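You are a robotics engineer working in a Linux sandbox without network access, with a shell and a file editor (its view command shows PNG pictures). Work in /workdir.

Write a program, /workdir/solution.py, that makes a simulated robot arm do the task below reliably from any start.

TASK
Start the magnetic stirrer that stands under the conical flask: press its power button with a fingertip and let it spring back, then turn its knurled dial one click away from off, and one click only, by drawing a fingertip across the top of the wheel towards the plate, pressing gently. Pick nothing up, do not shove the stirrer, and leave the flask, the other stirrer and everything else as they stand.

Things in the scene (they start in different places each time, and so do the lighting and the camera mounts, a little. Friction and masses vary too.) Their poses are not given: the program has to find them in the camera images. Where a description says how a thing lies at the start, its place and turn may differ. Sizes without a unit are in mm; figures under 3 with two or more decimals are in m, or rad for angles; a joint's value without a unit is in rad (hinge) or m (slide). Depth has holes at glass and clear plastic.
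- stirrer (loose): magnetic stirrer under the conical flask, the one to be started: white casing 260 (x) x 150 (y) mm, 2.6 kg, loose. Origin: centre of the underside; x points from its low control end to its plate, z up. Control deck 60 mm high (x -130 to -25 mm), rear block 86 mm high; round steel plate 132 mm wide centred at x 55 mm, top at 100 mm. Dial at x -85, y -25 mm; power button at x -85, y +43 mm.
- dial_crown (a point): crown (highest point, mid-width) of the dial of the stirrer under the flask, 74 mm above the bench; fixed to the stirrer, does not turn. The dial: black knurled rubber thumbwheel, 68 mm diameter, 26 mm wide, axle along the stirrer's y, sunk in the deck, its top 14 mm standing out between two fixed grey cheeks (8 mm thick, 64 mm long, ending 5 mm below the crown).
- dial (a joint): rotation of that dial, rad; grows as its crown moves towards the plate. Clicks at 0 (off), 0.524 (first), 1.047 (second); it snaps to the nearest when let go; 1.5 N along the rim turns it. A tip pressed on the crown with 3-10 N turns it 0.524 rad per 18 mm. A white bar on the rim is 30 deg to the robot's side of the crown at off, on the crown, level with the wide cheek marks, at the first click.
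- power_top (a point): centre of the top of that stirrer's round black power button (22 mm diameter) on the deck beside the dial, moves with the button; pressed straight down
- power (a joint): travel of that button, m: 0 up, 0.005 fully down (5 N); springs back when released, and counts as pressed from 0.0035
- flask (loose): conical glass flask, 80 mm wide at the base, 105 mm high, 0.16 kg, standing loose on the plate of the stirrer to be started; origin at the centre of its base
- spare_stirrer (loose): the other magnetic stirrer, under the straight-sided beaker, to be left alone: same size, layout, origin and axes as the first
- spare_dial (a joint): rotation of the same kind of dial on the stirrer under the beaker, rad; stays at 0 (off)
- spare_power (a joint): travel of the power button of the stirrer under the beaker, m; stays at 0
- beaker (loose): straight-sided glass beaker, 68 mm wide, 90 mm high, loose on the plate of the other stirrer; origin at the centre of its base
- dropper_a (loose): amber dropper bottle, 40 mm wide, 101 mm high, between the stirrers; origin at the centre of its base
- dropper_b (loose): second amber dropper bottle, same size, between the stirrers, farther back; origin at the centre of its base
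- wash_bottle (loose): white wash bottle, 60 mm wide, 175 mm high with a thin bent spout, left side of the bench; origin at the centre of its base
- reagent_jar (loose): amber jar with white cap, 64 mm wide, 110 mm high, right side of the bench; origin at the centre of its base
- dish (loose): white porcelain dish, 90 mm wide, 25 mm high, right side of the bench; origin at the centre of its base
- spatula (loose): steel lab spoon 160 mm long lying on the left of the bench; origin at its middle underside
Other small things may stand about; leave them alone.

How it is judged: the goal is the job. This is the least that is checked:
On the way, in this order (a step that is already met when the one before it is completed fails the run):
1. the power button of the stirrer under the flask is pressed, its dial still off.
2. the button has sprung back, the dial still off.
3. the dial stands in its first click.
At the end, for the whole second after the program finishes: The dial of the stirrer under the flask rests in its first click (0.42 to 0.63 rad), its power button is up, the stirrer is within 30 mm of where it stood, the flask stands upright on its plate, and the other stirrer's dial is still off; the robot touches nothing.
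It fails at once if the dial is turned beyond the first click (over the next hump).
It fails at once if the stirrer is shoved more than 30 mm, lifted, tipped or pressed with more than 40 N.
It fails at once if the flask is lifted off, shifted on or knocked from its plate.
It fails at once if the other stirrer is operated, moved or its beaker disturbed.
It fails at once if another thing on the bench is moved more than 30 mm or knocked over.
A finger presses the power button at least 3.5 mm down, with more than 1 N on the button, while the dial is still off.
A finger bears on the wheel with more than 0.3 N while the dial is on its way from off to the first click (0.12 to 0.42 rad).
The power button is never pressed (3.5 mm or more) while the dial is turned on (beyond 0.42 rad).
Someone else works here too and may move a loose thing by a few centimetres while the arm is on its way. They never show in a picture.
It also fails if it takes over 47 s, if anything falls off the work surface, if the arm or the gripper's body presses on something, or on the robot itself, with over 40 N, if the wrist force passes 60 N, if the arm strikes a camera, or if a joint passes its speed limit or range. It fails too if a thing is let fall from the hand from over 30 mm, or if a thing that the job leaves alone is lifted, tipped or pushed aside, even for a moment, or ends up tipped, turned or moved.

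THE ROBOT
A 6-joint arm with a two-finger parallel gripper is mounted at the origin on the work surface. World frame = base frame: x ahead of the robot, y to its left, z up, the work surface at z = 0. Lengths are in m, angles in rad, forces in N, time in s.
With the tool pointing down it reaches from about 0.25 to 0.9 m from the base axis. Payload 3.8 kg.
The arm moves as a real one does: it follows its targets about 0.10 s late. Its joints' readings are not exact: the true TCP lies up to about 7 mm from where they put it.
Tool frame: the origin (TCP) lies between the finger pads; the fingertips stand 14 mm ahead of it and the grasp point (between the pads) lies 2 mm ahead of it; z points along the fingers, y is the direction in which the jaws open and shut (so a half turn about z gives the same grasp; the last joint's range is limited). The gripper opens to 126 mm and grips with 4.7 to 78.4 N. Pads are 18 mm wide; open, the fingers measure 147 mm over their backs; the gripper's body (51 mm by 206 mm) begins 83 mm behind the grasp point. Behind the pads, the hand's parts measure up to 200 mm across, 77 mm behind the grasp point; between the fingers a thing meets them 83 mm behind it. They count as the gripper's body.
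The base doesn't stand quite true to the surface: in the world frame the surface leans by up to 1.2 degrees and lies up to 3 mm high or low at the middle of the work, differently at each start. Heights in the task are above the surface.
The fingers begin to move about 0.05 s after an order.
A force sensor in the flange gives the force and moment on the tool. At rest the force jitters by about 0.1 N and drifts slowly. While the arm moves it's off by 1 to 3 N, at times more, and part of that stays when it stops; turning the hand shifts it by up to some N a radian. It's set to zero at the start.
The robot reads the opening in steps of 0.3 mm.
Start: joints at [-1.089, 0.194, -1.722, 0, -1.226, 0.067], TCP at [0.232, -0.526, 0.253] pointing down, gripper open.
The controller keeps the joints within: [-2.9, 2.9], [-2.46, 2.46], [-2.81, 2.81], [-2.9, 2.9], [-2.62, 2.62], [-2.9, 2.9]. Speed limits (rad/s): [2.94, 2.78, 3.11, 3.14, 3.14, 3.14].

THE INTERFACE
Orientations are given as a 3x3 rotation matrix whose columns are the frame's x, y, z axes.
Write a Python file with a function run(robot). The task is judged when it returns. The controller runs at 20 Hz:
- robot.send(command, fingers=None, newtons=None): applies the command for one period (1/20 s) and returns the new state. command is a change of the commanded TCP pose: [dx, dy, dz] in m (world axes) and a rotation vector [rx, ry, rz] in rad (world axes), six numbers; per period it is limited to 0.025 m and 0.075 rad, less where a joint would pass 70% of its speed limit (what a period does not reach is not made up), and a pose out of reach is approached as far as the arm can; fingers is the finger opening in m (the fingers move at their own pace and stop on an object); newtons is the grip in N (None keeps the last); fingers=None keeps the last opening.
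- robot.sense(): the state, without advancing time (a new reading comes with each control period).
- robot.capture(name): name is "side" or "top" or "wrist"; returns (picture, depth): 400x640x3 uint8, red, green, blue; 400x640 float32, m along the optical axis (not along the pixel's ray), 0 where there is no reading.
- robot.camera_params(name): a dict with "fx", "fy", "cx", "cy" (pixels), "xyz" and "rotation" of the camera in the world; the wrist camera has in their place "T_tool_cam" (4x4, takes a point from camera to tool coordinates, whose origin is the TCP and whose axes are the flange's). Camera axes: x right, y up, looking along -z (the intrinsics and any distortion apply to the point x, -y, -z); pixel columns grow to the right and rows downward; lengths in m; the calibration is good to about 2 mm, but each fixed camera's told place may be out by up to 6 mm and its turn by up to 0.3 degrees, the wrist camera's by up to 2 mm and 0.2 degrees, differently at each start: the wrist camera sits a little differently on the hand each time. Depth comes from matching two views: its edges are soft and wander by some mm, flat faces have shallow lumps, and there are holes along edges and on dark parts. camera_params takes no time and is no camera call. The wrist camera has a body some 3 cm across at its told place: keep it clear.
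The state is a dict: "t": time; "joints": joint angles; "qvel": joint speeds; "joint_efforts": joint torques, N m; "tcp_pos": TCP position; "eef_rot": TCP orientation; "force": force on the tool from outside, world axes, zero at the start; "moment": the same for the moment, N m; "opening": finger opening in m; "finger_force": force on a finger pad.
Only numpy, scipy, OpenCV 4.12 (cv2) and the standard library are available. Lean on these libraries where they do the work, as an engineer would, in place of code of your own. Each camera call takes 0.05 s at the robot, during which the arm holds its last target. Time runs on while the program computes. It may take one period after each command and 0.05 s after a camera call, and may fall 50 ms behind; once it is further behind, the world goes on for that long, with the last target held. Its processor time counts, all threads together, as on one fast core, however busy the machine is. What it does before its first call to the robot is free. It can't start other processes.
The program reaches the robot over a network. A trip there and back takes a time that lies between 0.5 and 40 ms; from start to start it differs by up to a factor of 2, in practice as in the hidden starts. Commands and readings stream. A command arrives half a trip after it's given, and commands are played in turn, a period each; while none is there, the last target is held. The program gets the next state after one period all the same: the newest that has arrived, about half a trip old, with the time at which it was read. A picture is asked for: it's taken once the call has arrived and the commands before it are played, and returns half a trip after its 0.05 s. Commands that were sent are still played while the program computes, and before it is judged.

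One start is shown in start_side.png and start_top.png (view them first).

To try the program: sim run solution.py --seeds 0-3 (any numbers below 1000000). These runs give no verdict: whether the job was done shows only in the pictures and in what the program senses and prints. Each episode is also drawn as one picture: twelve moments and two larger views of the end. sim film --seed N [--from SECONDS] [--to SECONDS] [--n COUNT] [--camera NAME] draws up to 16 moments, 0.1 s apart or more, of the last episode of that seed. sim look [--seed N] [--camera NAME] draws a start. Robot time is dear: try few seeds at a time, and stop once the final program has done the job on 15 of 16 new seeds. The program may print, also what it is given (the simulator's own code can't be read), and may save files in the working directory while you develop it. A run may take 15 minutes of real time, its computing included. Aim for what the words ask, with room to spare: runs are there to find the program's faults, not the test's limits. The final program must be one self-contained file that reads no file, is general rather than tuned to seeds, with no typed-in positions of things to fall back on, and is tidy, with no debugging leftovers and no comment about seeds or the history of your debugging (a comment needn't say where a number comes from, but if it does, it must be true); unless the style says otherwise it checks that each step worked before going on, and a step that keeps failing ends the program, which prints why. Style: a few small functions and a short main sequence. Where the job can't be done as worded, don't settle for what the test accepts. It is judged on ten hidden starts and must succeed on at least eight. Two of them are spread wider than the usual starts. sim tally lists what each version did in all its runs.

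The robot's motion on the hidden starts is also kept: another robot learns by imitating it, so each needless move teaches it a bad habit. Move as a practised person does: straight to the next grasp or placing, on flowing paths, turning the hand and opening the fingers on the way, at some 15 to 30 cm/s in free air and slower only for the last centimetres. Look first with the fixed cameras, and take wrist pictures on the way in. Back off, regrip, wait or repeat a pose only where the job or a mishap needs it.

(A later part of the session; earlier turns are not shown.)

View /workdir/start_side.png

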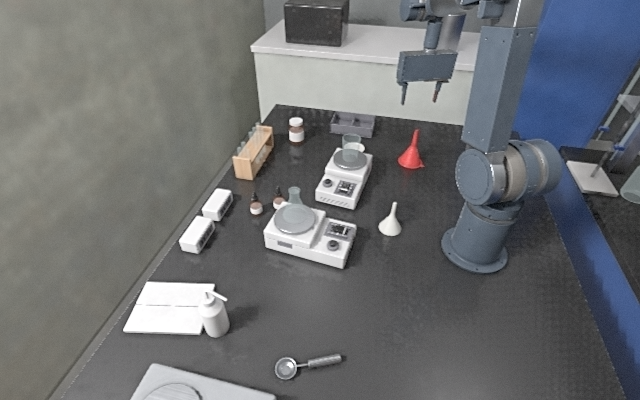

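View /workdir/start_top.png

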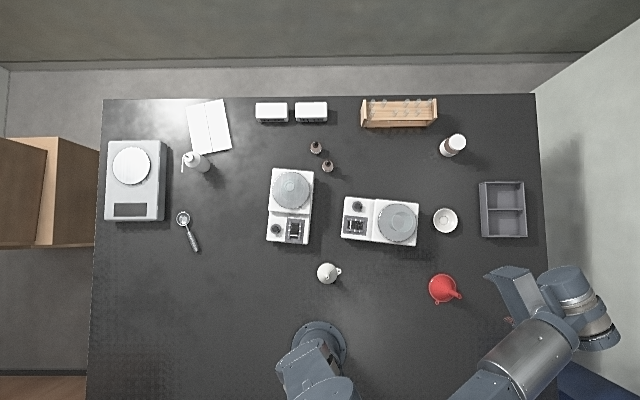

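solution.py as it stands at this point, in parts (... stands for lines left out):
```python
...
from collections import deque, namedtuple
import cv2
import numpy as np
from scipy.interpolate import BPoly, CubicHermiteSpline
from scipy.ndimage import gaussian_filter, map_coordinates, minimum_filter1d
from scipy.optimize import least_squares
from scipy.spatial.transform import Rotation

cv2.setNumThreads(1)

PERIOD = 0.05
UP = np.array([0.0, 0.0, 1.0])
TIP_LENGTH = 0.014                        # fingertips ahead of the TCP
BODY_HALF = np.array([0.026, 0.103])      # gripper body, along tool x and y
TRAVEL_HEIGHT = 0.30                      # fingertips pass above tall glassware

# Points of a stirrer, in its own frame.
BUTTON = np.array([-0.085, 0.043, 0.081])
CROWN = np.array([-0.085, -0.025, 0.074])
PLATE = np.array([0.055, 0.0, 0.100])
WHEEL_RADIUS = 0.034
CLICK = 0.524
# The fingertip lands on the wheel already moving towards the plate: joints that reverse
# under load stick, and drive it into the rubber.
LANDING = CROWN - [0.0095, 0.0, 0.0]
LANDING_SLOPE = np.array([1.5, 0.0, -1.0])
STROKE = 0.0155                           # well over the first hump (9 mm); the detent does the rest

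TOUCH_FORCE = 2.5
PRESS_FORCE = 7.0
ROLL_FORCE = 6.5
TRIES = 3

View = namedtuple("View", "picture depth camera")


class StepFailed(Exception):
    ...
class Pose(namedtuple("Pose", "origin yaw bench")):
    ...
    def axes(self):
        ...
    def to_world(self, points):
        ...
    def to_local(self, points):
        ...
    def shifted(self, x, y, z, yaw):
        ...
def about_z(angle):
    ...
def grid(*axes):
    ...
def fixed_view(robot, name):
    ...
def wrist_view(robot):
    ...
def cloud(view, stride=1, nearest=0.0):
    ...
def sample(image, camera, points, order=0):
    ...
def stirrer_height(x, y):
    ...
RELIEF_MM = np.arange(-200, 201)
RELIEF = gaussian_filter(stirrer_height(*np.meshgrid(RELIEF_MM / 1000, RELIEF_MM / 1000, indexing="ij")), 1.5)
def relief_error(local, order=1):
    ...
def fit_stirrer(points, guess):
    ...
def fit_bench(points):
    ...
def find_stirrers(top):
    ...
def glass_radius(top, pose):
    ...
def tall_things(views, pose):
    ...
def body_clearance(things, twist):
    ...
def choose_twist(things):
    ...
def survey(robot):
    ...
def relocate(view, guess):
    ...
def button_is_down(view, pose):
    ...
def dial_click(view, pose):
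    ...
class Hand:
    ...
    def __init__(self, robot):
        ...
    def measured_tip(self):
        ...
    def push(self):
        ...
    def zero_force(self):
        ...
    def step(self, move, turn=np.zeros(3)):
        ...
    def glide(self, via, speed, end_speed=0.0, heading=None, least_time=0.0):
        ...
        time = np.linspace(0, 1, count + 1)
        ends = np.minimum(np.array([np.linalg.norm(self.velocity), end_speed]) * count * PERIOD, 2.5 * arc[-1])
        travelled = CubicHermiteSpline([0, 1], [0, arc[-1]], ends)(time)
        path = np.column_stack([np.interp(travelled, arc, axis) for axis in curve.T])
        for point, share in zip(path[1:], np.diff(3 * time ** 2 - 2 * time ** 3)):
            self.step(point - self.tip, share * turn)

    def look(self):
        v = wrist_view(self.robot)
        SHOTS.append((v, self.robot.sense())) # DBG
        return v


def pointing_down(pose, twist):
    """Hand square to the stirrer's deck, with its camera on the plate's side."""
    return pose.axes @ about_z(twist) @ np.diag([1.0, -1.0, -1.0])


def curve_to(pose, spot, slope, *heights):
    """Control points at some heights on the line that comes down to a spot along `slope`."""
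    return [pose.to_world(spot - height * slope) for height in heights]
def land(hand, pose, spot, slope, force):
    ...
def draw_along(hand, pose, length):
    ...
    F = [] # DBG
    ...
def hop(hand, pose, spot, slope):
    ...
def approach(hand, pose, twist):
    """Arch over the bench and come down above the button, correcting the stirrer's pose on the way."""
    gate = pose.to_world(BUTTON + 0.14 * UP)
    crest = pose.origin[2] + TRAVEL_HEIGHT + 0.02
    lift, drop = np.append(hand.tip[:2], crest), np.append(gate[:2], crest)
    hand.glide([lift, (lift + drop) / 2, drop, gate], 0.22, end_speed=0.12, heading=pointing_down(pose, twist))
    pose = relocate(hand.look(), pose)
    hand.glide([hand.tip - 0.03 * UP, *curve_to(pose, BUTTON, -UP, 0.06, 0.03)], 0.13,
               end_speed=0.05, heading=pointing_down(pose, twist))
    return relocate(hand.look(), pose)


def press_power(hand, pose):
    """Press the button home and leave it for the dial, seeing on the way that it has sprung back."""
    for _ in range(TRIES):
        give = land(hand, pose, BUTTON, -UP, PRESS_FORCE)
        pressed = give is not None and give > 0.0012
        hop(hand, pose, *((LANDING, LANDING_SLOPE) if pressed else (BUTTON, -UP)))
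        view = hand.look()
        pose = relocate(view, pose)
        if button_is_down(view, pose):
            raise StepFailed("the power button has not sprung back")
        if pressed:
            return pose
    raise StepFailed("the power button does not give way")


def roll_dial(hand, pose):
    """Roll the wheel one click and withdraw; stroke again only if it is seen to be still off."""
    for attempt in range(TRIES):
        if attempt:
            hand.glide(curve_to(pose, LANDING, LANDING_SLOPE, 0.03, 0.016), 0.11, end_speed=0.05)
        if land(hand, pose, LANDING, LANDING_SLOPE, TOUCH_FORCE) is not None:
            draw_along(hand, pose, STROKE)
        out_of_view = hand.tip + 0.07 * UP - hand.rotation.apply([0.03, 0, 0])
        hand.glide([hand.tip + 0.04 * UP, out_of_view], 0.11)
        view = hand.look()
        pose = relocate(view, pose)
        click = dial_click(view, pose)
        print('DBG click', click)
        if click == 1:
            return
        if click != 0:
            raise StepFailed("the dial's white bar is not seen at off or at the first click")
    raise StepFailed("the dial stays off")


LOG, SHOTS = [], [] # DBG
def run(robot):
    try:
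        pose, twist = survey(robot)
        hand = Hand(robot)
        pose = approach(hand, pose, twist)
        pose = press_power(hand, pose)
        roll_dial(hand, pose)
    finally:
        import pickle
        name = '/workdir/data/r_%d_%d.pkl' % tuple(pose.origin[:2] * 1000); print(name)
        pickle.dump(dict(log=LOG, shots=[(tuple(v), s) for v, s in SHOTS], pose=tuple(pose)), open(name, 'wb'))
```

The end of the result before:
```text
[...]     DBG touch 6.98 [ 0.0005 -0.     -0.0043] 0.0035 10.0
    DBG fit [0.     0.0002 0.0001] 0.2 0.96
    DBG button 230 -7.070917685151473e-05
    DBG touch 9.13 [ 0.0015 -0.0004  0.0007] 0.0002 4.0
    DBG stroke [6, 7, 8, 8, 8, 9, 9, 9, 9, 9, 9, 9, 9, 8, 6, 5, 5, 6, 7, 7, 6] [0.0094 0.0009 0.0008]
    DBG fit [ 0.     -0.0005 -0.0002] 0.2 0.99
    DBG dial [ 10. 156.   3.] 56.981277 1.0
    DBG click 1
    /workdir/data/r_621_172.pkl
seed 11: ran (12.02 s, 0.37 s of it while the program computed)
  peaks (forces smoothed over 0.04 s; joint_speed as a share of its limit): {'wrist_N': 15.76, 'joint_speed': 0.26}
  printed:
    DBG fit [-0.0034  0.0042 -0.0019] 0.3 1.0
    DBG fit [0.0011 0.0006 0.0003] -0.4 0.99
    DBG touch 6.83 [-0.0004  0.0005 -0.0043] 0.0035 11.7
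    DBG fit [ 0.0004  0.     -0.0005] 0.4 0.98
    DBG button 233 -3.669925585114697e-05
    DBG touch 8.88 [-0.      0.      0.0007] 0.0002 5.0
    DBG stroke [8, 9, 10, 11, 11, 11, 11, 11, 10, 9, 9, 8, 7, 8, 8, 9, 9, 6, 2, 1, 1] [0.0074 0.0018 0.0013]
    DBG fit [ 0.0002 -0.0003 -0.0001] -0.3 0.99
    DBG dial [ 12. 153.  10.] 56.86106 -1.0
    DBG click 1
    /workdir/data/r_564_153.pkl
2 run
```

```bash
cd /workdir; python3 - <<'E'
s=open('dev.py').read()
s=s[:s.index("LOG, SHOTS =")]
a=s.index("\n    def look(self)"); b=s.index("\n\ndef pointing_down")
s=s[:a]+s[b:]
s=''.join(l for l in s.splitlines(True) if 'DBG' not in l)
def r(a,b):
    global s
    assert a in s,a
    s=s.replace(a,b)
r("hand.look()","wrist_view(hand.robot)")
r("TRAVEL_HEIGHT = 0.30                      # fingertips pass above tall glassware","ARCH_HEIGHT = 0.32                        # the way over the bench passes above tall glassware")
r("TRAVEL_HEIGHT + 0.02","ARCH_HEIGHT")
r('''        hop(hand, pose, *((LANDING, LANDING_SLOPE) if pressed else (BUTTON, -UP)))
''','''        if pressed:
            hop(hand, pose, LANDING, LANDING_SLOPE)
        else:
            hop(hand, pose, BUTTON, -UP)
''')
r("curve_to","on_slope")
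r("out_of_view","clear_of_dial")
r("PRESS_FORCE = 7.0\n","PRESS_FORCE = 7.0                         # more than the button's spring holds when fully down\n")
s+='''def run(robot):
    try:
        pose, twist = survey(robot)
        hand = Hand(robot)
        pose = approach(hand, pose, twist)
        pose = press_power(hand, pose)
        roll_dial(hand, pose)
        print("Done: power pressed and released, dial seen at its first click.")
    except StepFailed as reason:
        print(f"Stopped: {reason}.")
'''
open('solution.py','w').write(s)
import glob,pickle,numpy as np
for f in sorted(glob.glob('data/r_*')):
    L=pickle.load(open(f,'rb'))['log']; P=np.array([x[0]['tcp_pos'] for x in L]); t=np.array([x[0]['t'] for x in L])
    d=np.hypot(P[:,0]-.25,P[:,1]+.2); k=d.argmin()
    print(f, 'nearest to cylinder %.3f at tip z %.3f'%(d[k],P[k,2]-.014),'vmax %.2f'%(np.linalg.norm(np.diff(P,axis=0),axis=1)/np.maximum(np.diff(t),.05)).max(),'t0 %.2f'%t[0])
E
cat solution.py; sim run solution.py --seeds 100-107 | grep -v printed
```

```text
data/r_473_145.pkl nearest to cylinder 0.070 at tip z 0.319 vmax 0.33 t0 0.70
data/r_474_145.pkl nearest to cylinder 0.070 at tip z 0.319 vmax 0.33 t0 0.70
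data/r_488_-156.pkl nearest to cylinder 0.114 at tip z 0.098 vmax 0.30 t0 0.47
data/r_513_270.pkl nearest to cylinder 0.061 at tip z 0.308 vmax 0.30 t0 0.47
data/r_526_-143.pkl nearest to cylinder 0.137 at tip z 0.302 vmax 0.30 t0 0.62
data/r_542_-277.pkl nearest to cylinder 0.191 at tip z 0.305 vmax 0.34 t0 0.56
data/r_542_-278.pkl nearest to cylinder 0.191 at tip z 0.305 vmax 0.34 t0 0.56
data/r_552_-160.pkl nearest to cylinder 0.145 at tip z 0.307 vmax 0.30 t0 0.46
data/r_564_151.pkl nearest to cylinder 0.082 at tip z 0.305 vmax 0.30 t0 0.39
data/r_564_153.pkl nearest to cylinder 0.096 at tip z 0.305 vmax 0.30 t0 0.52
data/r_594_-140.pkl nearest to cylinder 0.183 at tip z 0.311 vmax 0.31 t0 0.69
data/r_601_176.pkl nearest to cylinder 0.104 at tip z 0.318 vmax 0.33 t0 0.67
data/r_602_-154.pkl nearest to cylinder 0.175 at tip z 0.304 vmax 0.30 t0 0.67
data/r_602_176.pkl nearest to cylinder 0.104 at tip z 0.318 vmax 0.33 t0 0.67
data/r_607_167.pkl nearest to cylinder 0.106 at tip z 0.308 vmax 0.30 t0 0.46
data/r_617_-142.pkl nearest to cylinder 0.187 at tip z 0.310 vmax 0.30 t0 0.53
data/r_621_172.pkl nearest to cylinder 0.116 at tip z 0.309 vmax 0.30 t0 0.48
"""Start the magnetic stirrer under the conical flask: press power, then roll the dial one click.

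The fixed cameras find the stirrer, the wrist camera corrects its pose on the way in, and the
force sensor governs both touches. The shut fingers serve as the fingertip.
"""
from collections import deque, namedtuple

import cv2
import numpy as np
from scipy.interpolate import BPoly, CubicHermiteSpline
from scipy.ndimage import gaussian_filter, map_coordinates, minimum_filter1d
from scipy.optimize import least_squares
from scipy.spatial.transform import Rotation

cv2.setNumThreads(1)

PERIOD = 0.05
UP = np.array([0.0, 0.0, 1.0])
TIP_LENGTH = 0.014                        # fingertips ahead of the TCP
BODY_HALF = np.array([0.026, 0.103])      # gripper body, along tool x and y
ARCH_HEIGHT = 0.32                        # the way over the bench passes above tall glassware

# Points of a stirrer, in its own frame.
BUTTON = np.array([-0.085, 0.043, 0.081])
CROWN = np.array([-0.085, -0.025, 0.074])
PLATE = np.array([0.055, 0.0, 0.100])
WHEEL_RADIUS = 0.034
CLICK = 0.524

# The fingertip lands on the wheel already moving towards the plate: joints that reverse
# under load stick, and drive it into the rubber.
LANDING = CROWN - [0.0095, 0.0, 0.0]
LANDING_SLOPE = np.array([1.5, 0.0, -1.0])
STROKE = 0.0155                           # well over the first hump (9 mm); the detent does the rest

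TOUCH_FORCE = 2.5
PRESS_FORCE = 7.0                         # more than the button's spring holds when fully down
ROLL_FORCE = 6.5
TRIES = 3

View = namedtuple("View", "picture depth camera")


class StepFailed(Exception):
    """A step did not work, and the job cannot go on."""


class Pose(namedtuple("Pose", "origin yaw bench")):
    """Pose of a stirrer; bench is the rotation that leans the world's z onto the bench normal."""

    @property
    def axes(self):
        return self.bench @ about_z(self.yaw)

    def to_world(self, points):
        return points @ self.axes.T + self.origin

    def to_local(self, points):
        return (points - self.origin) @ self.axes

    def shifted(self, x, y, z, yaw):
        return Pose(self.to_world(np.array([x, y, z])), self.yaw + yaw, self.bench)


def about_z(angle):
    cos, sin = np.cos(angle), np.sin(angle)
    return np.array([[cos, -sin, 0], [sin, cos, 0], [0, 0, 1]])


def grid(*axes):
    return np.stack(np.meshgrid(*axes, indexing="ij"), axis=-1)


# ---------------------------------------------------------------- cameras

def fixed_view(robot, name):
    return View(*robot.capture(name), robot.camera_params(name))


def wrist_view(robot):
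    """A wrist picture, posed for the moment of exposure: one period before the call ends."""
    before = robot.sense()
    picture, depth = robot.capture("wrist")
    after = robot.sense()
    share = 1 - PERIOD / max(after["t"] - before["t"], PERIOD)
    position, rotation = (before[key] + share * (after[key] - before[key]) for key in ("tcp_pos", "eef_rot"))
    camera = dict(robot.camera_params("wrist"))
    mount = np.asarray(camera["T_tool_cam"])
    camera.update(xyz=position + rotation @ mount[:3, 3], rotation=rotation @ mount[:3, :3])
    return View(picture, depth, camera)


def cloud(view, stride=1, nearest=0.0):
    """World points of the pixels that have a depth beyond `nearest`."""
    cam = view.camera
    v, u = stride * np.array(np.nonzero(view.depth[::stride, ::stride] > nearest))
    rays = np.column_stack([(u - cam["cx"]) / cam["fx"], (cam["cy"] - v) / cam["fy"], -np.ones(len(u))])
    return (rays * view.depth[v, u, None]) @ np.transpose(cam["rotation"]) + cam["xyz"]


def sample(image, camera, points, order=0):
    """The image's values at the pixels of world points, and the depths of those points."""
    x, y, z = np.moveaxis((points - camera["xyz"]) @ camera["rotation"], -1, 0)
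    pixels = [camera["cy"] + camera["fy"] * y / z, camera["cx"] - camera["fx"] * x / z]
    return map_coordinates(image, pixels, order=order, mode="nearest"), -z


# ---------------------------------------------------------------- the stirrer's shape

def stirrer_height(x, y):
    """Height of a stirrer's upper surface at (x, y) in its own frame; 0 beside it."""
    along, across = np.abs(x - CROWN[0]), np.abs(y - CROWN[1])
    from_button = np.hypot(x - BUTTON[0], y - BUTTON[1])
    wheel = CROWN[2] - WHEEL_RADIUS + np.sqrt(np.maximum(WHEEL_RADIUS ** 2 - along ** 2, 0))
    parts = [
        ((np.abs(x) > 0.130) | (np.abs(y) > 0.075), 0.0),
        (np.hypot(x - PLATE[0], y) < 0.066, PLATE[2]),
        (x > -0.025, 0.086),
        (from_button < 0.011, BUTTON[2]),
        (from_button < 0.019, 0.072),
        (across < 0.013, np.maximum(wheel, 0.060)),
        ((np.abs(across - 0.019) < 0.004) & (along < 0.032), 0.069),
    ]
    return np.select(*zip(*parts), default=0.060)


RELIEF_MM = np.arange(-200, 201)
RELIEF = gaussian_filter(stirrer_height(*np.meshgrid(RELIEF_MM / 1000, RELIEF_MM / 1000, indexing="ij")), 1.5)


def relief_error(local, order=1):
    """How far points in the stirrer's frame lie above its softened upper surface."""
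    index = np.moveaxis(local[..., :2], -1, 0) * 1000 - RELIEF_MM[0]
    return local[..., 2] - map_coordinates(RELIEF, index, order=order)


def fit_stirrer(points, guess):
    """Fit the relief to points round a guess that may be some centimetres and degrees out.

    Returns the pose and the share of the points over the casing that agree with it.
    """
    local = guess.to_local(points)
    local = local[(np.abs(local[:, 0]) < 0.19) & (np.abs(local[:, 1]) < 0.14) & (local[:, 2] < 0.112)]
    if len(local) < 300:
        return guess, 0.0
    local = local[np.random.default_rng(0).permutation(len(local))[:1600]]

    steps = np.linspace(-0.072, 0.072, 13)
    shifts = grid(steps, steps, [0.0]).reshape(-1, 3)
    yaws = np.radians(np.arange(-24, 25, 8))
    moved = np.array([(local[:160] - shifts[:, None]) @ about_z(yaw) for yaw in yaws])
    cost = np.minimum(np.abs(relief_error(moved, order=0)), 0.025).sum(axis=-1)
    k, i = np.unravel_index(cost.argmin(), cost.shape)

    pose = guess.shifted(*shifts[i], yaws[k])
    points = guess.to_world(local)
    for scale, count in ((0.015, 800), (0.003, 1600)):
        local = pose.to_local(points[:count])
        fit = least_squares(lambda p: relief_error((local - p[:3]) @ about_z(p[3])), np.zeros(4), loss="cauchy",
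                            f_scale=scale, x_scale=[0.005, 0.005, 0.005, 0.05], ftol=1e-4, max_nfev=15)
        pose = pose.shifted(*fit.x)
    local = pose.to_local(points)
    errors = relief_error(local[(np.abs(local[:, 0]) < 0.125) & (np.abs(local[:, 1]) < 0.07)])
    return pose, np.sum(np.abs(errors) < 0.006) / max(len(errors), 200)


# ---------------------------------------------------------------- survey with the fixed cameras

def fit_bench(points):
    """The bench as a pose at the foot of the robot."""
    design = np.column_stack([points[:, :2], np.ones(len(points))])
    plane = np.zeros(3)
    for tolerance in (0.03, 0.012, 0.006):
        near = np.abs(points[:, 2] - design @ plane) < tolerance
        plane = np.linalg.lstsq(design[near], points[near, 2], rcond=None)[0]
    return Pose(plane[2] * UP, 0.0, Rotation.from_rotvec([plane[1], -plane[0], 0]).as_matrix())


def find_stirrers(top):
    """Both stirrers' poses, by matching their shape to a height map of the bench."""
    cell, half = 0.01, 17
    corner, shape = np.array([0.10, -0.70]), (85, 140)
    points = cloud(top)
    points = points[((points[:, :2] > corner) & (points[:, :2] < corner + cell * np.array(shape))).all(axis=1)]
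    bench = fit_bench(points[::7])
    local = bench.to_local(points)
    index = np.clip((local[:, :2] - corner) // cell, 0, np.array(shape) - 1).astype(int)
    heights = np.zeros(shape, np.float32)
    heights[tuple(index.T)] = np.clip(local[:, 2], 0, 0.11)

    steps = cell * np.arange(-half, half + 1)
    yaws = np.radians(np.arange(-180, 180, 10))
    costs = []
    for yaw in yaws:
        x, y = np.moveaxis(grid(steps, steps) @ about_z(yaw)[:2, :2], -1, 0)
        mask = np.float32((np.abs(x) < 0.145) & (np.abs(y) < 0.09) & (np.hypot(x - PLATE[0], y) > 0.058))
        costs.append(cv2.matchTemplate(heights, np.float32(stirrer_height(x, y)), cv2.TM_SQDIFF, mask=mask) / mask.sum())
    costs = np.array(costs)

    poses = []
    for _ in range(2):
        k, i, j = np.unravel_index(costs.argmin(), costs.shape)
        costs[:, max(i - 13, 0):i + 14, max(j - 13, 0):j + 14] = np.inf
        centre = corner + cell * (np.array([i, j]) + half + 0.5)
        pose, agreement = fit_stirrer(points, bench.shifted(*centre, 0.0, yaws[k]))
        if agreement > 0.5:
            poses.append(pose)
    return poses


def glass_radius(top, pose):
    """Radius of the largest disc without depth on the plate.

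    From above, the flask hides its whole base; the open beaker leaves only a ring or crescent.
    """
    steps = np.arange(-0.08, 0.081, 0.002)
    points = pose.to_world(PLATE + grid(steps, steps, [0.0])[:, :, 0])
    holes, _ = sample(cv2.medianBlur(np.uint8(top.depth == 0), 3), top.camera, points)
    return 0.002 * cv2.distanceTransform(np.pad(holes, 1), cv2.DIST_L2, 5).max()


def tall_things(views, pose):
    """Places round the controls, in the stirrer's frame, where something reaches the gripper body's level.

    Glass has no depth, so a place also counts as taken if neither camera sees past it.
    """
    steps = np.arange(-0.22, 0.221, 0.005)
    places = grid(steps + BUTTON[0], steps, [0.145, 0.165]).reshape(-1, 3)
    x, y, _ = places.T
    hidden = (np.abs(x) > 0.145) | (np.abs(y) > 0.09) | (np.hypot(x - PLATE[0], y) < 0.05)
    for view in views:
        seen, distance = sample(cv2.medianBlur(view.depth, 5), view.camera, pose.to_world(places))
        hidden &= seen < distance + 0.01
    solid = pose.to_local(cloud(views[0]))
    solid = solid[(solid[:, 2] > 0.135) & (solid[:, 2] < 0.28) & (np.abs(solid - BUTTON) < 0.25).all(axis=1)]
    return np.vstack([places[hidden], solid])[:, :2]


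def body_clearance(things, twist):
    """Least gap between tall things and the gripper body over the controls, at a twist from the stirrer's x."""
    gaps = [np.abs((things - spot[:2]) @ about_z(twist)[:2, :2]) - BODY_HALF for spot in (BUTTON, CROWN)]
    return np.linalg.norm(np.maximum(gaps, 0), axis=-1).min(initial=1.0)


def choose_twist(things):
    """The least twist of the hand from the stirrer's x that leaves the gripper body ample room."""
    twists = np.radians(np.arange(-60, 61, 5))
    return max(twists, key=lambda twist: min(body_clearance(things, twist), 0.06) - 0.01 * abs(twist))


def survey(robot):
    """The pose of the stirrer under the flask, and the hand's twist for working on it."""
    for _ in range(TRIES):
        top, side = fixed_view(robot, "top"), fixed_view(robot, "side")
        pose = max(find_stirrers(top), key=lambda pose: glass_radius(top, pose), default=None)
        if pose is not None and glass_radius(top, pose) > 0.031:
            return pose, choose_twist(tall_things([top, side], pose))
    raise StepFailed("no stirrer with a conical flask on it was found")


# ---------------------------------------------------------------- wrist camera checks

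def relocate(view, guess):
    """The stirrer's pose as the wrist camera sees it."""
    pose, agreement = fit_stirrer(cloud(view, stride=4, nearest=0.16), guess)
    if agreement < 0.75:
        raise StepFailed("the wrist camera does not find the stirrer")
    return pose


def button_is_down(view, pose):
    """Whether the button's top lies more than half its travel below its rest height."""
    local = pose.to_local(cloud(view, stride=2, nearest=0.16)) - BUTTON
    top = local[np.hypot(local[:, 0], local[:, 1]) < 0.008, 2]
    return len(top) > 5 and np.median(top) < -0.0028


def dial_click(view, pose):
    """The click at which the wheel's white bar stands, or None if it does not stand out."""
    angles = np.radians(np.arange(-45, 46))
    rim = WHEEL_RADIUS * np.column_stack([np.sin(angles), 0 * angles, np.cos(angles) - 1])
    points = pose.to_world(CROWN + rim[:, None] + grid([0.0], np.linspace(-0.009, 0.009, 13), [0.0])[0, :, 0])
    grey, _ = sample(np.float32(view.picture).mean(axis=2), view.camera, points, order=1)
    profile = minimum_filter1d(np.median(grey, axis=1), 4)       # drops the thin glints of the knurls
    contrast = [profile[np.abs(angles - (click - 1) * CLICK) < 0.15].max() - np.median(profile) for click in range(3)]
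    runner_up, best = np.sort(contrast)[-2:]
    return int(np.argmax(contrast)) if best > max(1.3 * runner_up, 15) else None


# ---------------------------------------------------------------- motion

class Hand:
    """Streams the fingertip's commanded place and heading, with the fingers shut and pointing down."""

    def __init__(self, robot):
        self.robot = robot
        self.state = robot.sense()
        self.rotation = Rotation.from_matrix(self.state["eef_rot"])
        self.tip = self.measured_tip()
        self.velocity = np.zeros(3)
        self.forces = deque(maxlen=10)
        self.tare = 0.0

    def measured_tip(self):
        return self.state["tcp_pos"] + TIP_LENGTH * self.state["eef_rot"][:, 2]

    def push(self):
        """Force with which the fingertip presses down, since the last zero_force()."""
        return self.state["force"][2] - self.tare

    def zero_force(self):
        self.tare = np.median(self.forces)

    def step(self, move, turn=np.zeros(3)):
        """One control period: shift the fingertip by `move` and turn the hand about it."""
        rotation = Rotation.from_rotvec(turn) * self.rotation
        swing = rotation.apply(TIP_LENGTH * UP) - self.rotation.apply(TIP_LENGTH * UP)
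        self.state = self.robot.send(np.concatenate([move - swing, turn]), fingers=0.0, newtons=15.0)
        self.tip, self.rotation, self.velocity = self.tip + move, rotation, move / PERIOD
        self.forces.append(self.state["force"][2])

    def glide(self, via, speed, end_speed=0.0, heading=None, least_time=0.0):
        """Follow the Bezier curve from the fingertip through the control points `via`, to the last.

        The pace runs smoothly from the present speed to end_speed and averages `speed`.
        """
        curve = BPoly(np.array([self.tip, *via])[:, None], [0, 1])(np.linspace(0, 1, 200))
        arc = np.append(0, np.linalg.norm(np.diff(curve, axis=0), axis=1).cumsum())
        turn = np.zeros(3)
        if heading is not None:
            turn = (Rotation.from_matrix(heading) * self.rotation.inv()).as_rotvec()
        count = int(np.ceil(max(arc[-1] / speed, np.linalg.norm(turn) / 0.8, least_time) / PERIOD))
        time = np.linspace(0, 1, count + 1)
        ends = np.minimum(np.array([np.linalg.norm(self.velocity), end_speed]) * count * PERIOD, 2.5 * arc[-1])
        travelled = CubicHermiteSpline([0, 1], [0, arc[-1]], ends)(time)
        path = np.column_stack([np.interp(travelled, arc, axis) for axis in curve.T])
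        for point, share in zip(path[1:], np.diff(3 * time ** 2 - 2 * time ** 3)):
            self.step(point - self.tip, share * turn)


def pointing_down(pose, twist):
    """Hand square to the stirrer's deck, with its camera on the plate's side."""
    return pose.axes @ about_z(twist) @ np.diag([1.0, -1.0, -1.0])


def on_slope(pose, spot, slope, *heights):
    """Control points at some heights on the line that comes down to a spot along `slope`."""
    return [pose.to_world(spot - height * slope) for height in heights]


def land(hand, pose, spot, slope, force):
    """Come down onto a spot along `slope`, the slower the nearer to `force`, until pressing with it.

    Returns how far the spot gave way under load, or None if nothing was there.
    """
    hand.glide(on_slope(pose, spot, slope, 0.010, 0.002), 0.05, end_speed=0.015, least_time=0.3)
    hand.zero_force()
    unloaded = height = pose.to_local(hand.measured_tip())[2]
    while hand.push() < force:
        if pose.to_local(hand.tip)[2] < spot[2] - 0.014:
            return None
        hand.step(np.clip(0.0001 * (force - hand.push()), 0.0002, 0.0006) * pose.axes @ slope)
        height = pose.to_local(hand.measured_tip())[2]
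        if hand.push() < TOUCH_FORCE:
            unloaded = height
    return unloaded - height


def draw_along(hand, pose, length):
    """Draw the fingertip towards the plate at a steady push; contact is stiff and late, so the gain is low."""
    shares = np.sin(np.linspace(0.2, 0.9, 21) * np.pi)
    for advance in length * shares / shares.sum():
        rise = 0.000025 * np.clip(hand.push() - ROLL_FORCE, -5, 10)
        hand.step(pose.axes @ [advance, 0, rise])


def hop(hand, pose, spot, slope):
    """Lift off and arch over to the line that comes down to a spot."""
    hand.glide([hand.tip + 0.04 * UP, *on_slope(pose, spot, slope, 0.035, 0.016)], 0.11, end_speed=0.05)


# ---------------------------------------------------------------- the job

def approach(hand, pose, twist):
    """Arch over the bench and come down above the button, correcting the stirrer's pose on the way."""
    gate = pose.to_world(BUTTON + 0.14 * UP)
    crest = pose.origin[2] + ARCH_HEIGHT
    lift, drop = np.append(hand.tip[:2], crest), np.append(gate[:2], crest)
    hand.glide([lift, (lift + drop) / 2, drop, gate], 0.22, end_speed=0.12, heading=pointing_down(pose, twist))
    pose = relocate(wrist_view(hand.robot), pose)
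    hand.glide([hand.tip - 0.03 * UP, *on_slope(pose, BUTTON, -UP, 0.06, 0.03)], 0.13,
               end_speed=0.05, heading=pointing_down(pose, twist))
    return relocate(wrist_view(hand.robot), pose)


def press_power(hand, pose):
    """Press the button home and leave it for the dial, seeing on the way that it has sprung back."""
    for _ in range(TRIES):
        give = land(hand, pose, BUTTON, -UP, PRESS_FORCE)
        pressed = give is not None and give > 0.0012
        if pressed:
            hop(hand, pose, LANDING, LANDING_SLOPE)
        else:
            hop(hand, pose, BUTTON, -UP)
        view = wrist_view(hand.robot)
        pose = relocate(view, pose)
        if button_is_down(view, pose):
            raise StepFailed("the power button has not sprung back")
        if pressed:
            return pose
    raise StepFailed("the power button does not give way")


def roll_dial(hand, pose):
    """Roll the wheel one click and withdraw; stroke again only if it is seen to be still off."""
    for attempt in range(TRIES):
        if attempt:
            hand.glide(on_slope(pose, LANDING, LANDING_SLOPE, 0.03, 0.016), 0.11, end_speed=0.05)
        if land(hand, pose, LANDING, LANDING_SLOPE, TOUCH_FORCE) is not None:
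            draw_along(hand, pose, STROKE)
        clear_of_dial = hand.tip + 0.07 * UP - hand.rotation.apply([0.03, 0, 0])
        hand.glide([hand.tip + 0.04 * UP, clear_of_dial], 0.11)
        view = wrist_view(hand.robot)
        pose = relocate(view, pose)
        click = dial_click(view, pose)
        if click == 1:
            return
        if click != 0:
            raise StepFailed("the dial's white bar is not seen at off or at the first click")
    raise StepFailed("the dial stays off")


def run(robot):
    try:
        pose, twist = survey(robot)
        hand = Hand(robot)
        pose = approach(hand, pose, twist)
        pose = press_power(hand, pose)
        roll_dial(hand, pose)
        print("Done: power pressed and released, dial seen at its first click.")
    except StepFailed as reason:
        print(f"Stopped: {reason}.")
seed 100: ran (12.77 s, 0.36 s of it while the program computed)
  peaks (forces smoothed over 0.04 s; joint_speed as a share of its limit): {'wrist_N': 13.24, 'joint_speed': 0.25}
    Done: power pressed and released, dial seen at its first click.
seed 101: ran (11.77 s, 0.4 s of it while the program computed)
  peaks (forces smoothed over 0.04 s; joint_speed as a share of its limit): {'wrist_N': 14.55, 'joint_speed': 0.21}
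    Done: power pressed and released, dial seen at its first click.
seed 102: ran (11.86 s, 0.45 s of it while the program computed)
  peaks (forces smoothed over 0.04 s; joint_speed as a share of its limit): {'wrist_N': 12.62, 'joint_speed': 0.25}
    Done: power pressed and released, dial seen at its first click.
seed 103: ran (11.22 s, 0.41 s of it while the program computed)
  peaks (forces smoothed over 0.04 s; joint_speed as a share of its limit): {'wrist_N': 15.1, 'joint_speed': 0.23}
    Done: power pressed and released, dial seen at its first click.
seed 104: ran (12.7 s, 0.79 s of it while the program computed)
  peaks (forces smoothed over 0.04 s; joint_speed as a share of its limit): {'wrist_N': 12.18, 'joint_speed': 0.26}
    Done: power pressed and released, dial seen at its first click.
seed 105: ran (13.15 s, 0.58 s of it while the program computed)
  peaks (forces smoothed over 0.04 s; joint_speed as a share of its limit): {'wrist_N': 11.97, 'joint_speed': 0.32}
    Done: power pressed and released, dial seen at its first click.
seed 106: ran (11.52 s, 0.66 s of it while the program computed)
  peaks (forces smoothed over 0.04 s; joint_speed as a share of its limit): {'wrist_N': 13.71, 'joint_speed': 0.21}
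    Done: power pressed and released, dial seen at its first click.
seed 107: ran (12.12 s, 0.72 s of it while the program computed)
  peaks (forces smoothed over 0.04 s; joint_speed as a share of its limit): {'wrist_N': 12.56, 'joint_speed': 0.26}
    Done: power pressed and released, dial seen at its first click.
seed 100 drawn, picture: /workdir/pics/film_52_100.png
seed 101 drawn, picture: /workdir/pics/film_52_101.png
seed 102 drawn, picture: /workdir/pics/film_52_102.png
seed 103 drawn, picture: /workdir/pics/film_52_103.png
seed 104 drawn, picture: /workdir/pics/film_52_104.png
seed 105 drawn, picture: /workdir/pics/film_52_105.png
seed 106 drawn, picture: /workdir/pics/film_52_106.png
seed 107 drawn, picture: /workdir/pics/film_52_107.png
8 run
```

```bash
cd /workdir; sim run solution.py --seeds 108-115 | grep -v -e printed -e drawn; sim tally; python3 - <<'E'
import cv2,glob,numpy as np
T=[]
for s in range(100,116):
    im=cv2.imread(glob.glob(f'/workdir/pics/film_*_{s}.png')[0])
    t=np.hstack([im[:225,:300],im[450:675,900:],cv2.resize(im[675:,:600],(300,225))]); cv2.putText(t,str(s),(5,215),0,.7,(0,255,0),2); T.append(t)
for k in (0,1): cv2.imwrite(f'/workdir/v{k}.png',np.vstack([np.hstack(T[k*8+i*2:k*8+i*2+2]) for i in range(4)]))
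E
```

View /workdir/v0.png

View /workdir/v1.png

```text
seed 108: ran (12.42 s, 0.52 s of it while the program computed)
  peaks (forces smoothed over 0.04 s; joint_speed as a share of its limit): {'wrist_N': 12.87, 'joint_speed': 0.29}
    Done: power pressed and released, dial seen at its first click.
seed 109: ran (11.69 s, 0.72 s of it while the program computed)
  peaks (forces smoothed over 0.04 s; joint_speed as a share of its limit): {'wrist_N': 13.99, 'joint_speed': 0.21}
    Done: power pressed and released, dial seen at its first click.
seed 110: ran (11.33 s, 0.53 s of it while the program computed)
  peaks (forces smoothed over 0.04 s; joint_speed as a share of its limit): {'wrist_N': 15.7, 'joint_speed': 0.21}
    Done: power pressed and released, dial seen at its first click.
seed 111: ran (12.98 s, 0.62 s of it while the program computed)
  peaks (forces smoothed over 0.04 s; joint_speed as a share of its limit): {'wrist_N': 14.76, 'joint_speed': 0.26}
    Done: power pressed and released, dial seen at its first click.
seed 112: ran (12.87 s, 0.37 s of it while the program computed)
  peaks (forces smoothed over 0.04 s; joint_speed as a share of its limit): {'wrist_N': 12.36, 'joint_speed': 0.29}
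    Done: power pressed and released, dial seen at its first click.
seed 113: ran (11.54 s, 0.18 s of it while the program computed)
  peaks (forces smoothed over 0.04 s; joint_speed as a share of its limit): {'wrist_N': 14.36, 'joint_speed': 0.23}
    Done: power pressed and released, dial seen at its first click.
seed 114: ran (10.39 s, 0.33 s of it while the program computed)
  peaks (forces smoothed over 0.04 s; joint_speed as a share of its limit): {'wrist_N': 14.02, 'joint_speed': 0.21}
    Done: power pressed and released, dial seen at its first click.
seed 115: ran (10.72 s, 0.36 s of it while the program computed)
  peaks (forces smoothed over 0.04 s; joint_speed as a share of its limit): {'wrist_N': 14.81, 'joint_speed': 0.21}
    Done: power pressed and released, dial seen at its first click.
8 run
version 1, grab.py: 20 runs, on seeds 0-19; peak wrist force 0 N, highest fall 0 mm, largest shift of a thing to be left alone 0 mm
version 2, ex.py: 2 runs, on seeds 0-1; peak wrist force 1 N, highest fall 0 mm, largest shift of a thing to be left alone 0 mm
version 3, solution.py: 2 runs, on seeds 0-1; peak wrist force 22 N, highest fall 0 mm, largest shift of a thing to be left alone 0 mm
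version 4, solution.py: 4 runs, on seeds 0-3; peak wrist force 32 N, highest fall 0 mm, largest shift of a thing to be left alone 0 mm
version 5, solution.py: 4 runs, on seeds 0-3; peak wrist force 14 N, highest fall 0 mm, largest shift of a thing to be left alone 0 mm
version 6, solution.py: 8 runs, on seeds 5-12; peak wrist force 16 N, highest fall 0 mm, largest shift of a thing to be left alone 0 mm
version 7, t1.py: 1 runs, on seeds 11; peak wrist force 13 N, highest fall 0 mm, largest shift of a thing to be left alone 0 mm
version 8, t2.py: 1 runs, on seeds 13; peak wrist force 13 N, highest fall 0 mm, largest shift of a thing to be left alone 0 mm
version 9, dev.py: 2 runs, on seeds 10-11; peak wrist force 16 N, highest fall 0 mm, largest shift of a thing to be left alone 0 mm
version 10, solution.py as it stands: 16 runs, on seeds 100-115; peak wrist force 16 N, highest fall 0 mm, largest shift of a thing to be left alone 0 mm
```

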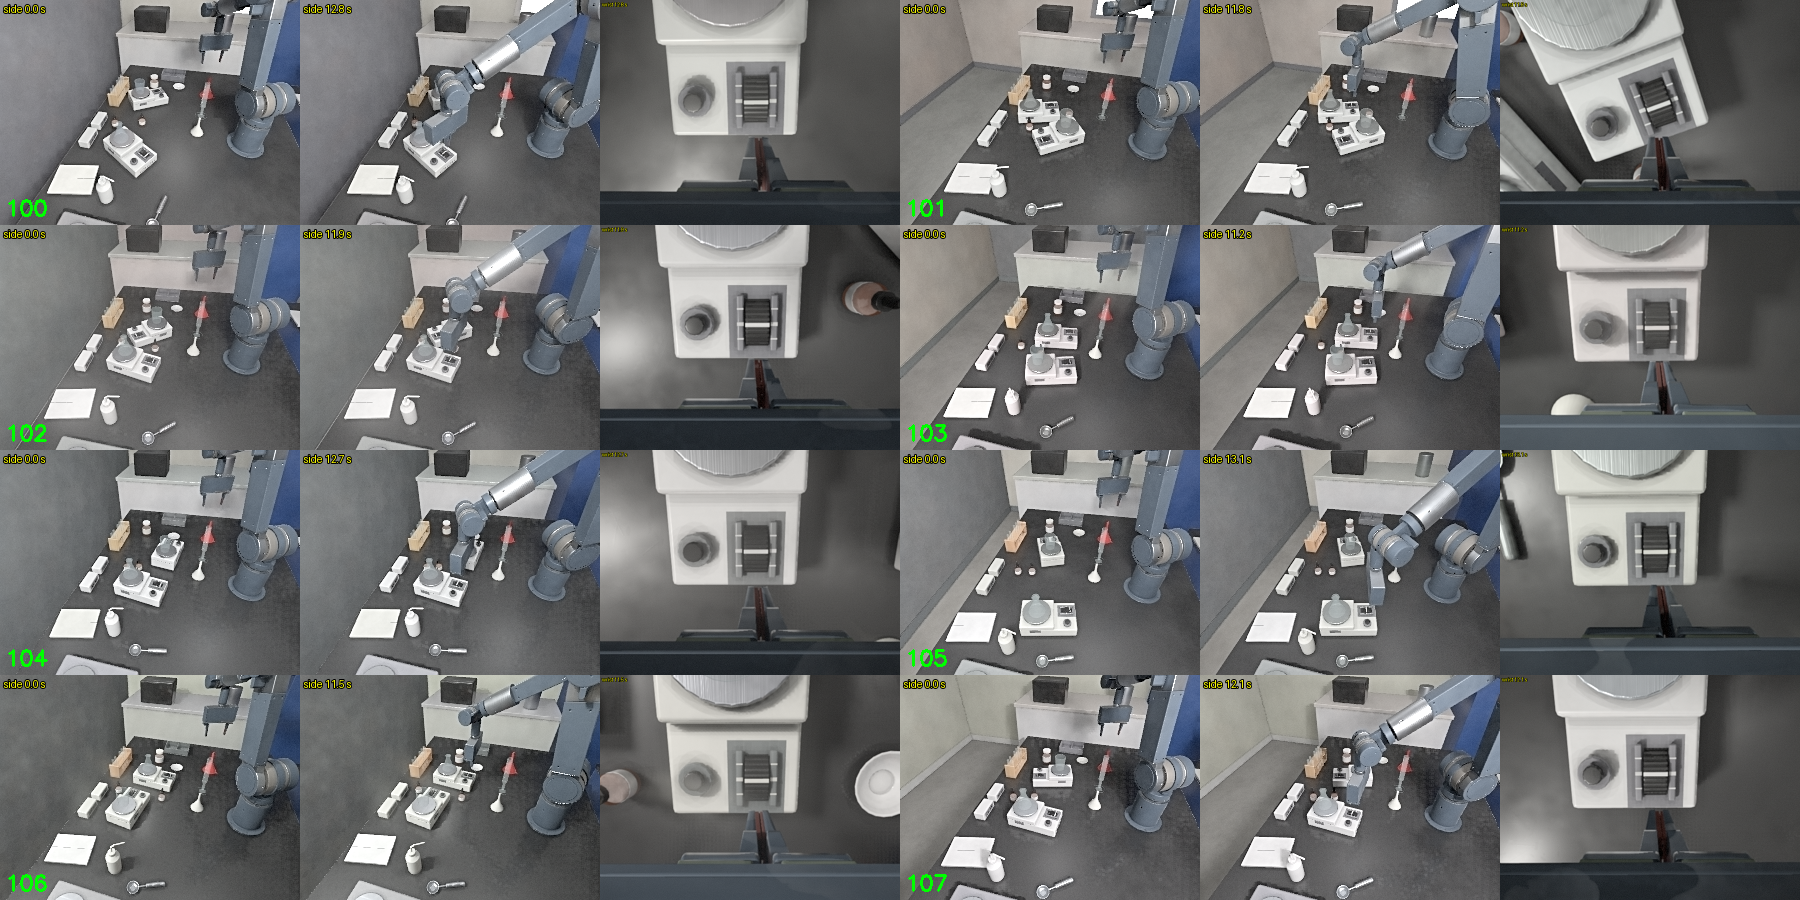

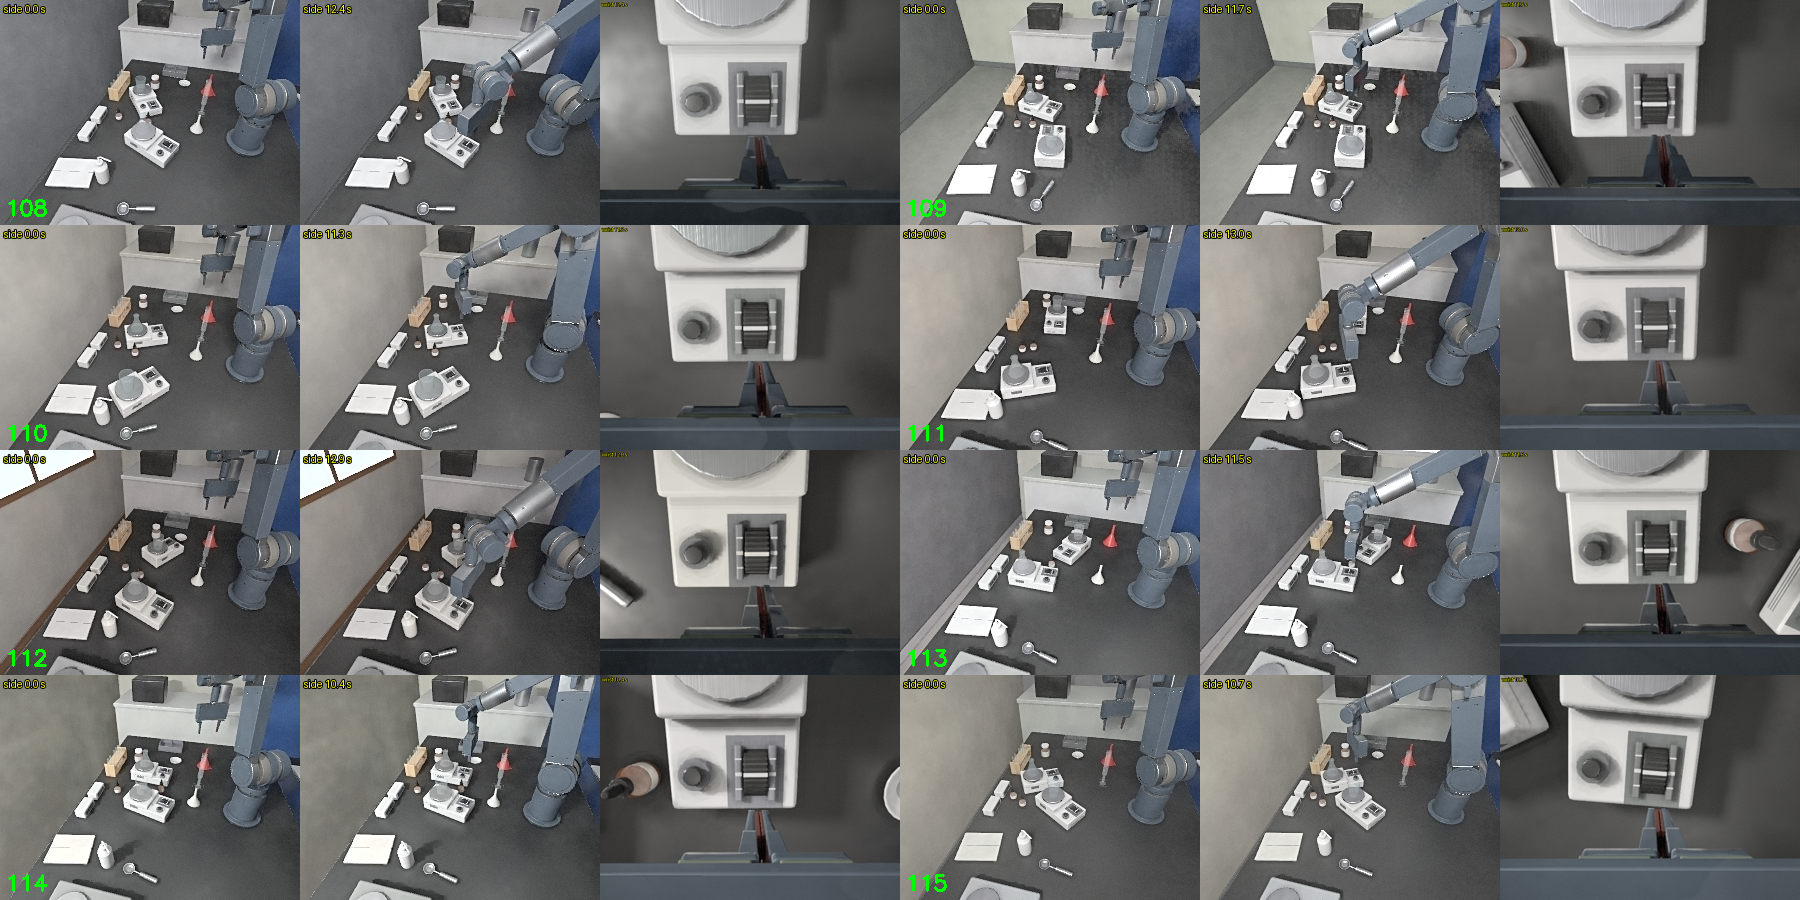

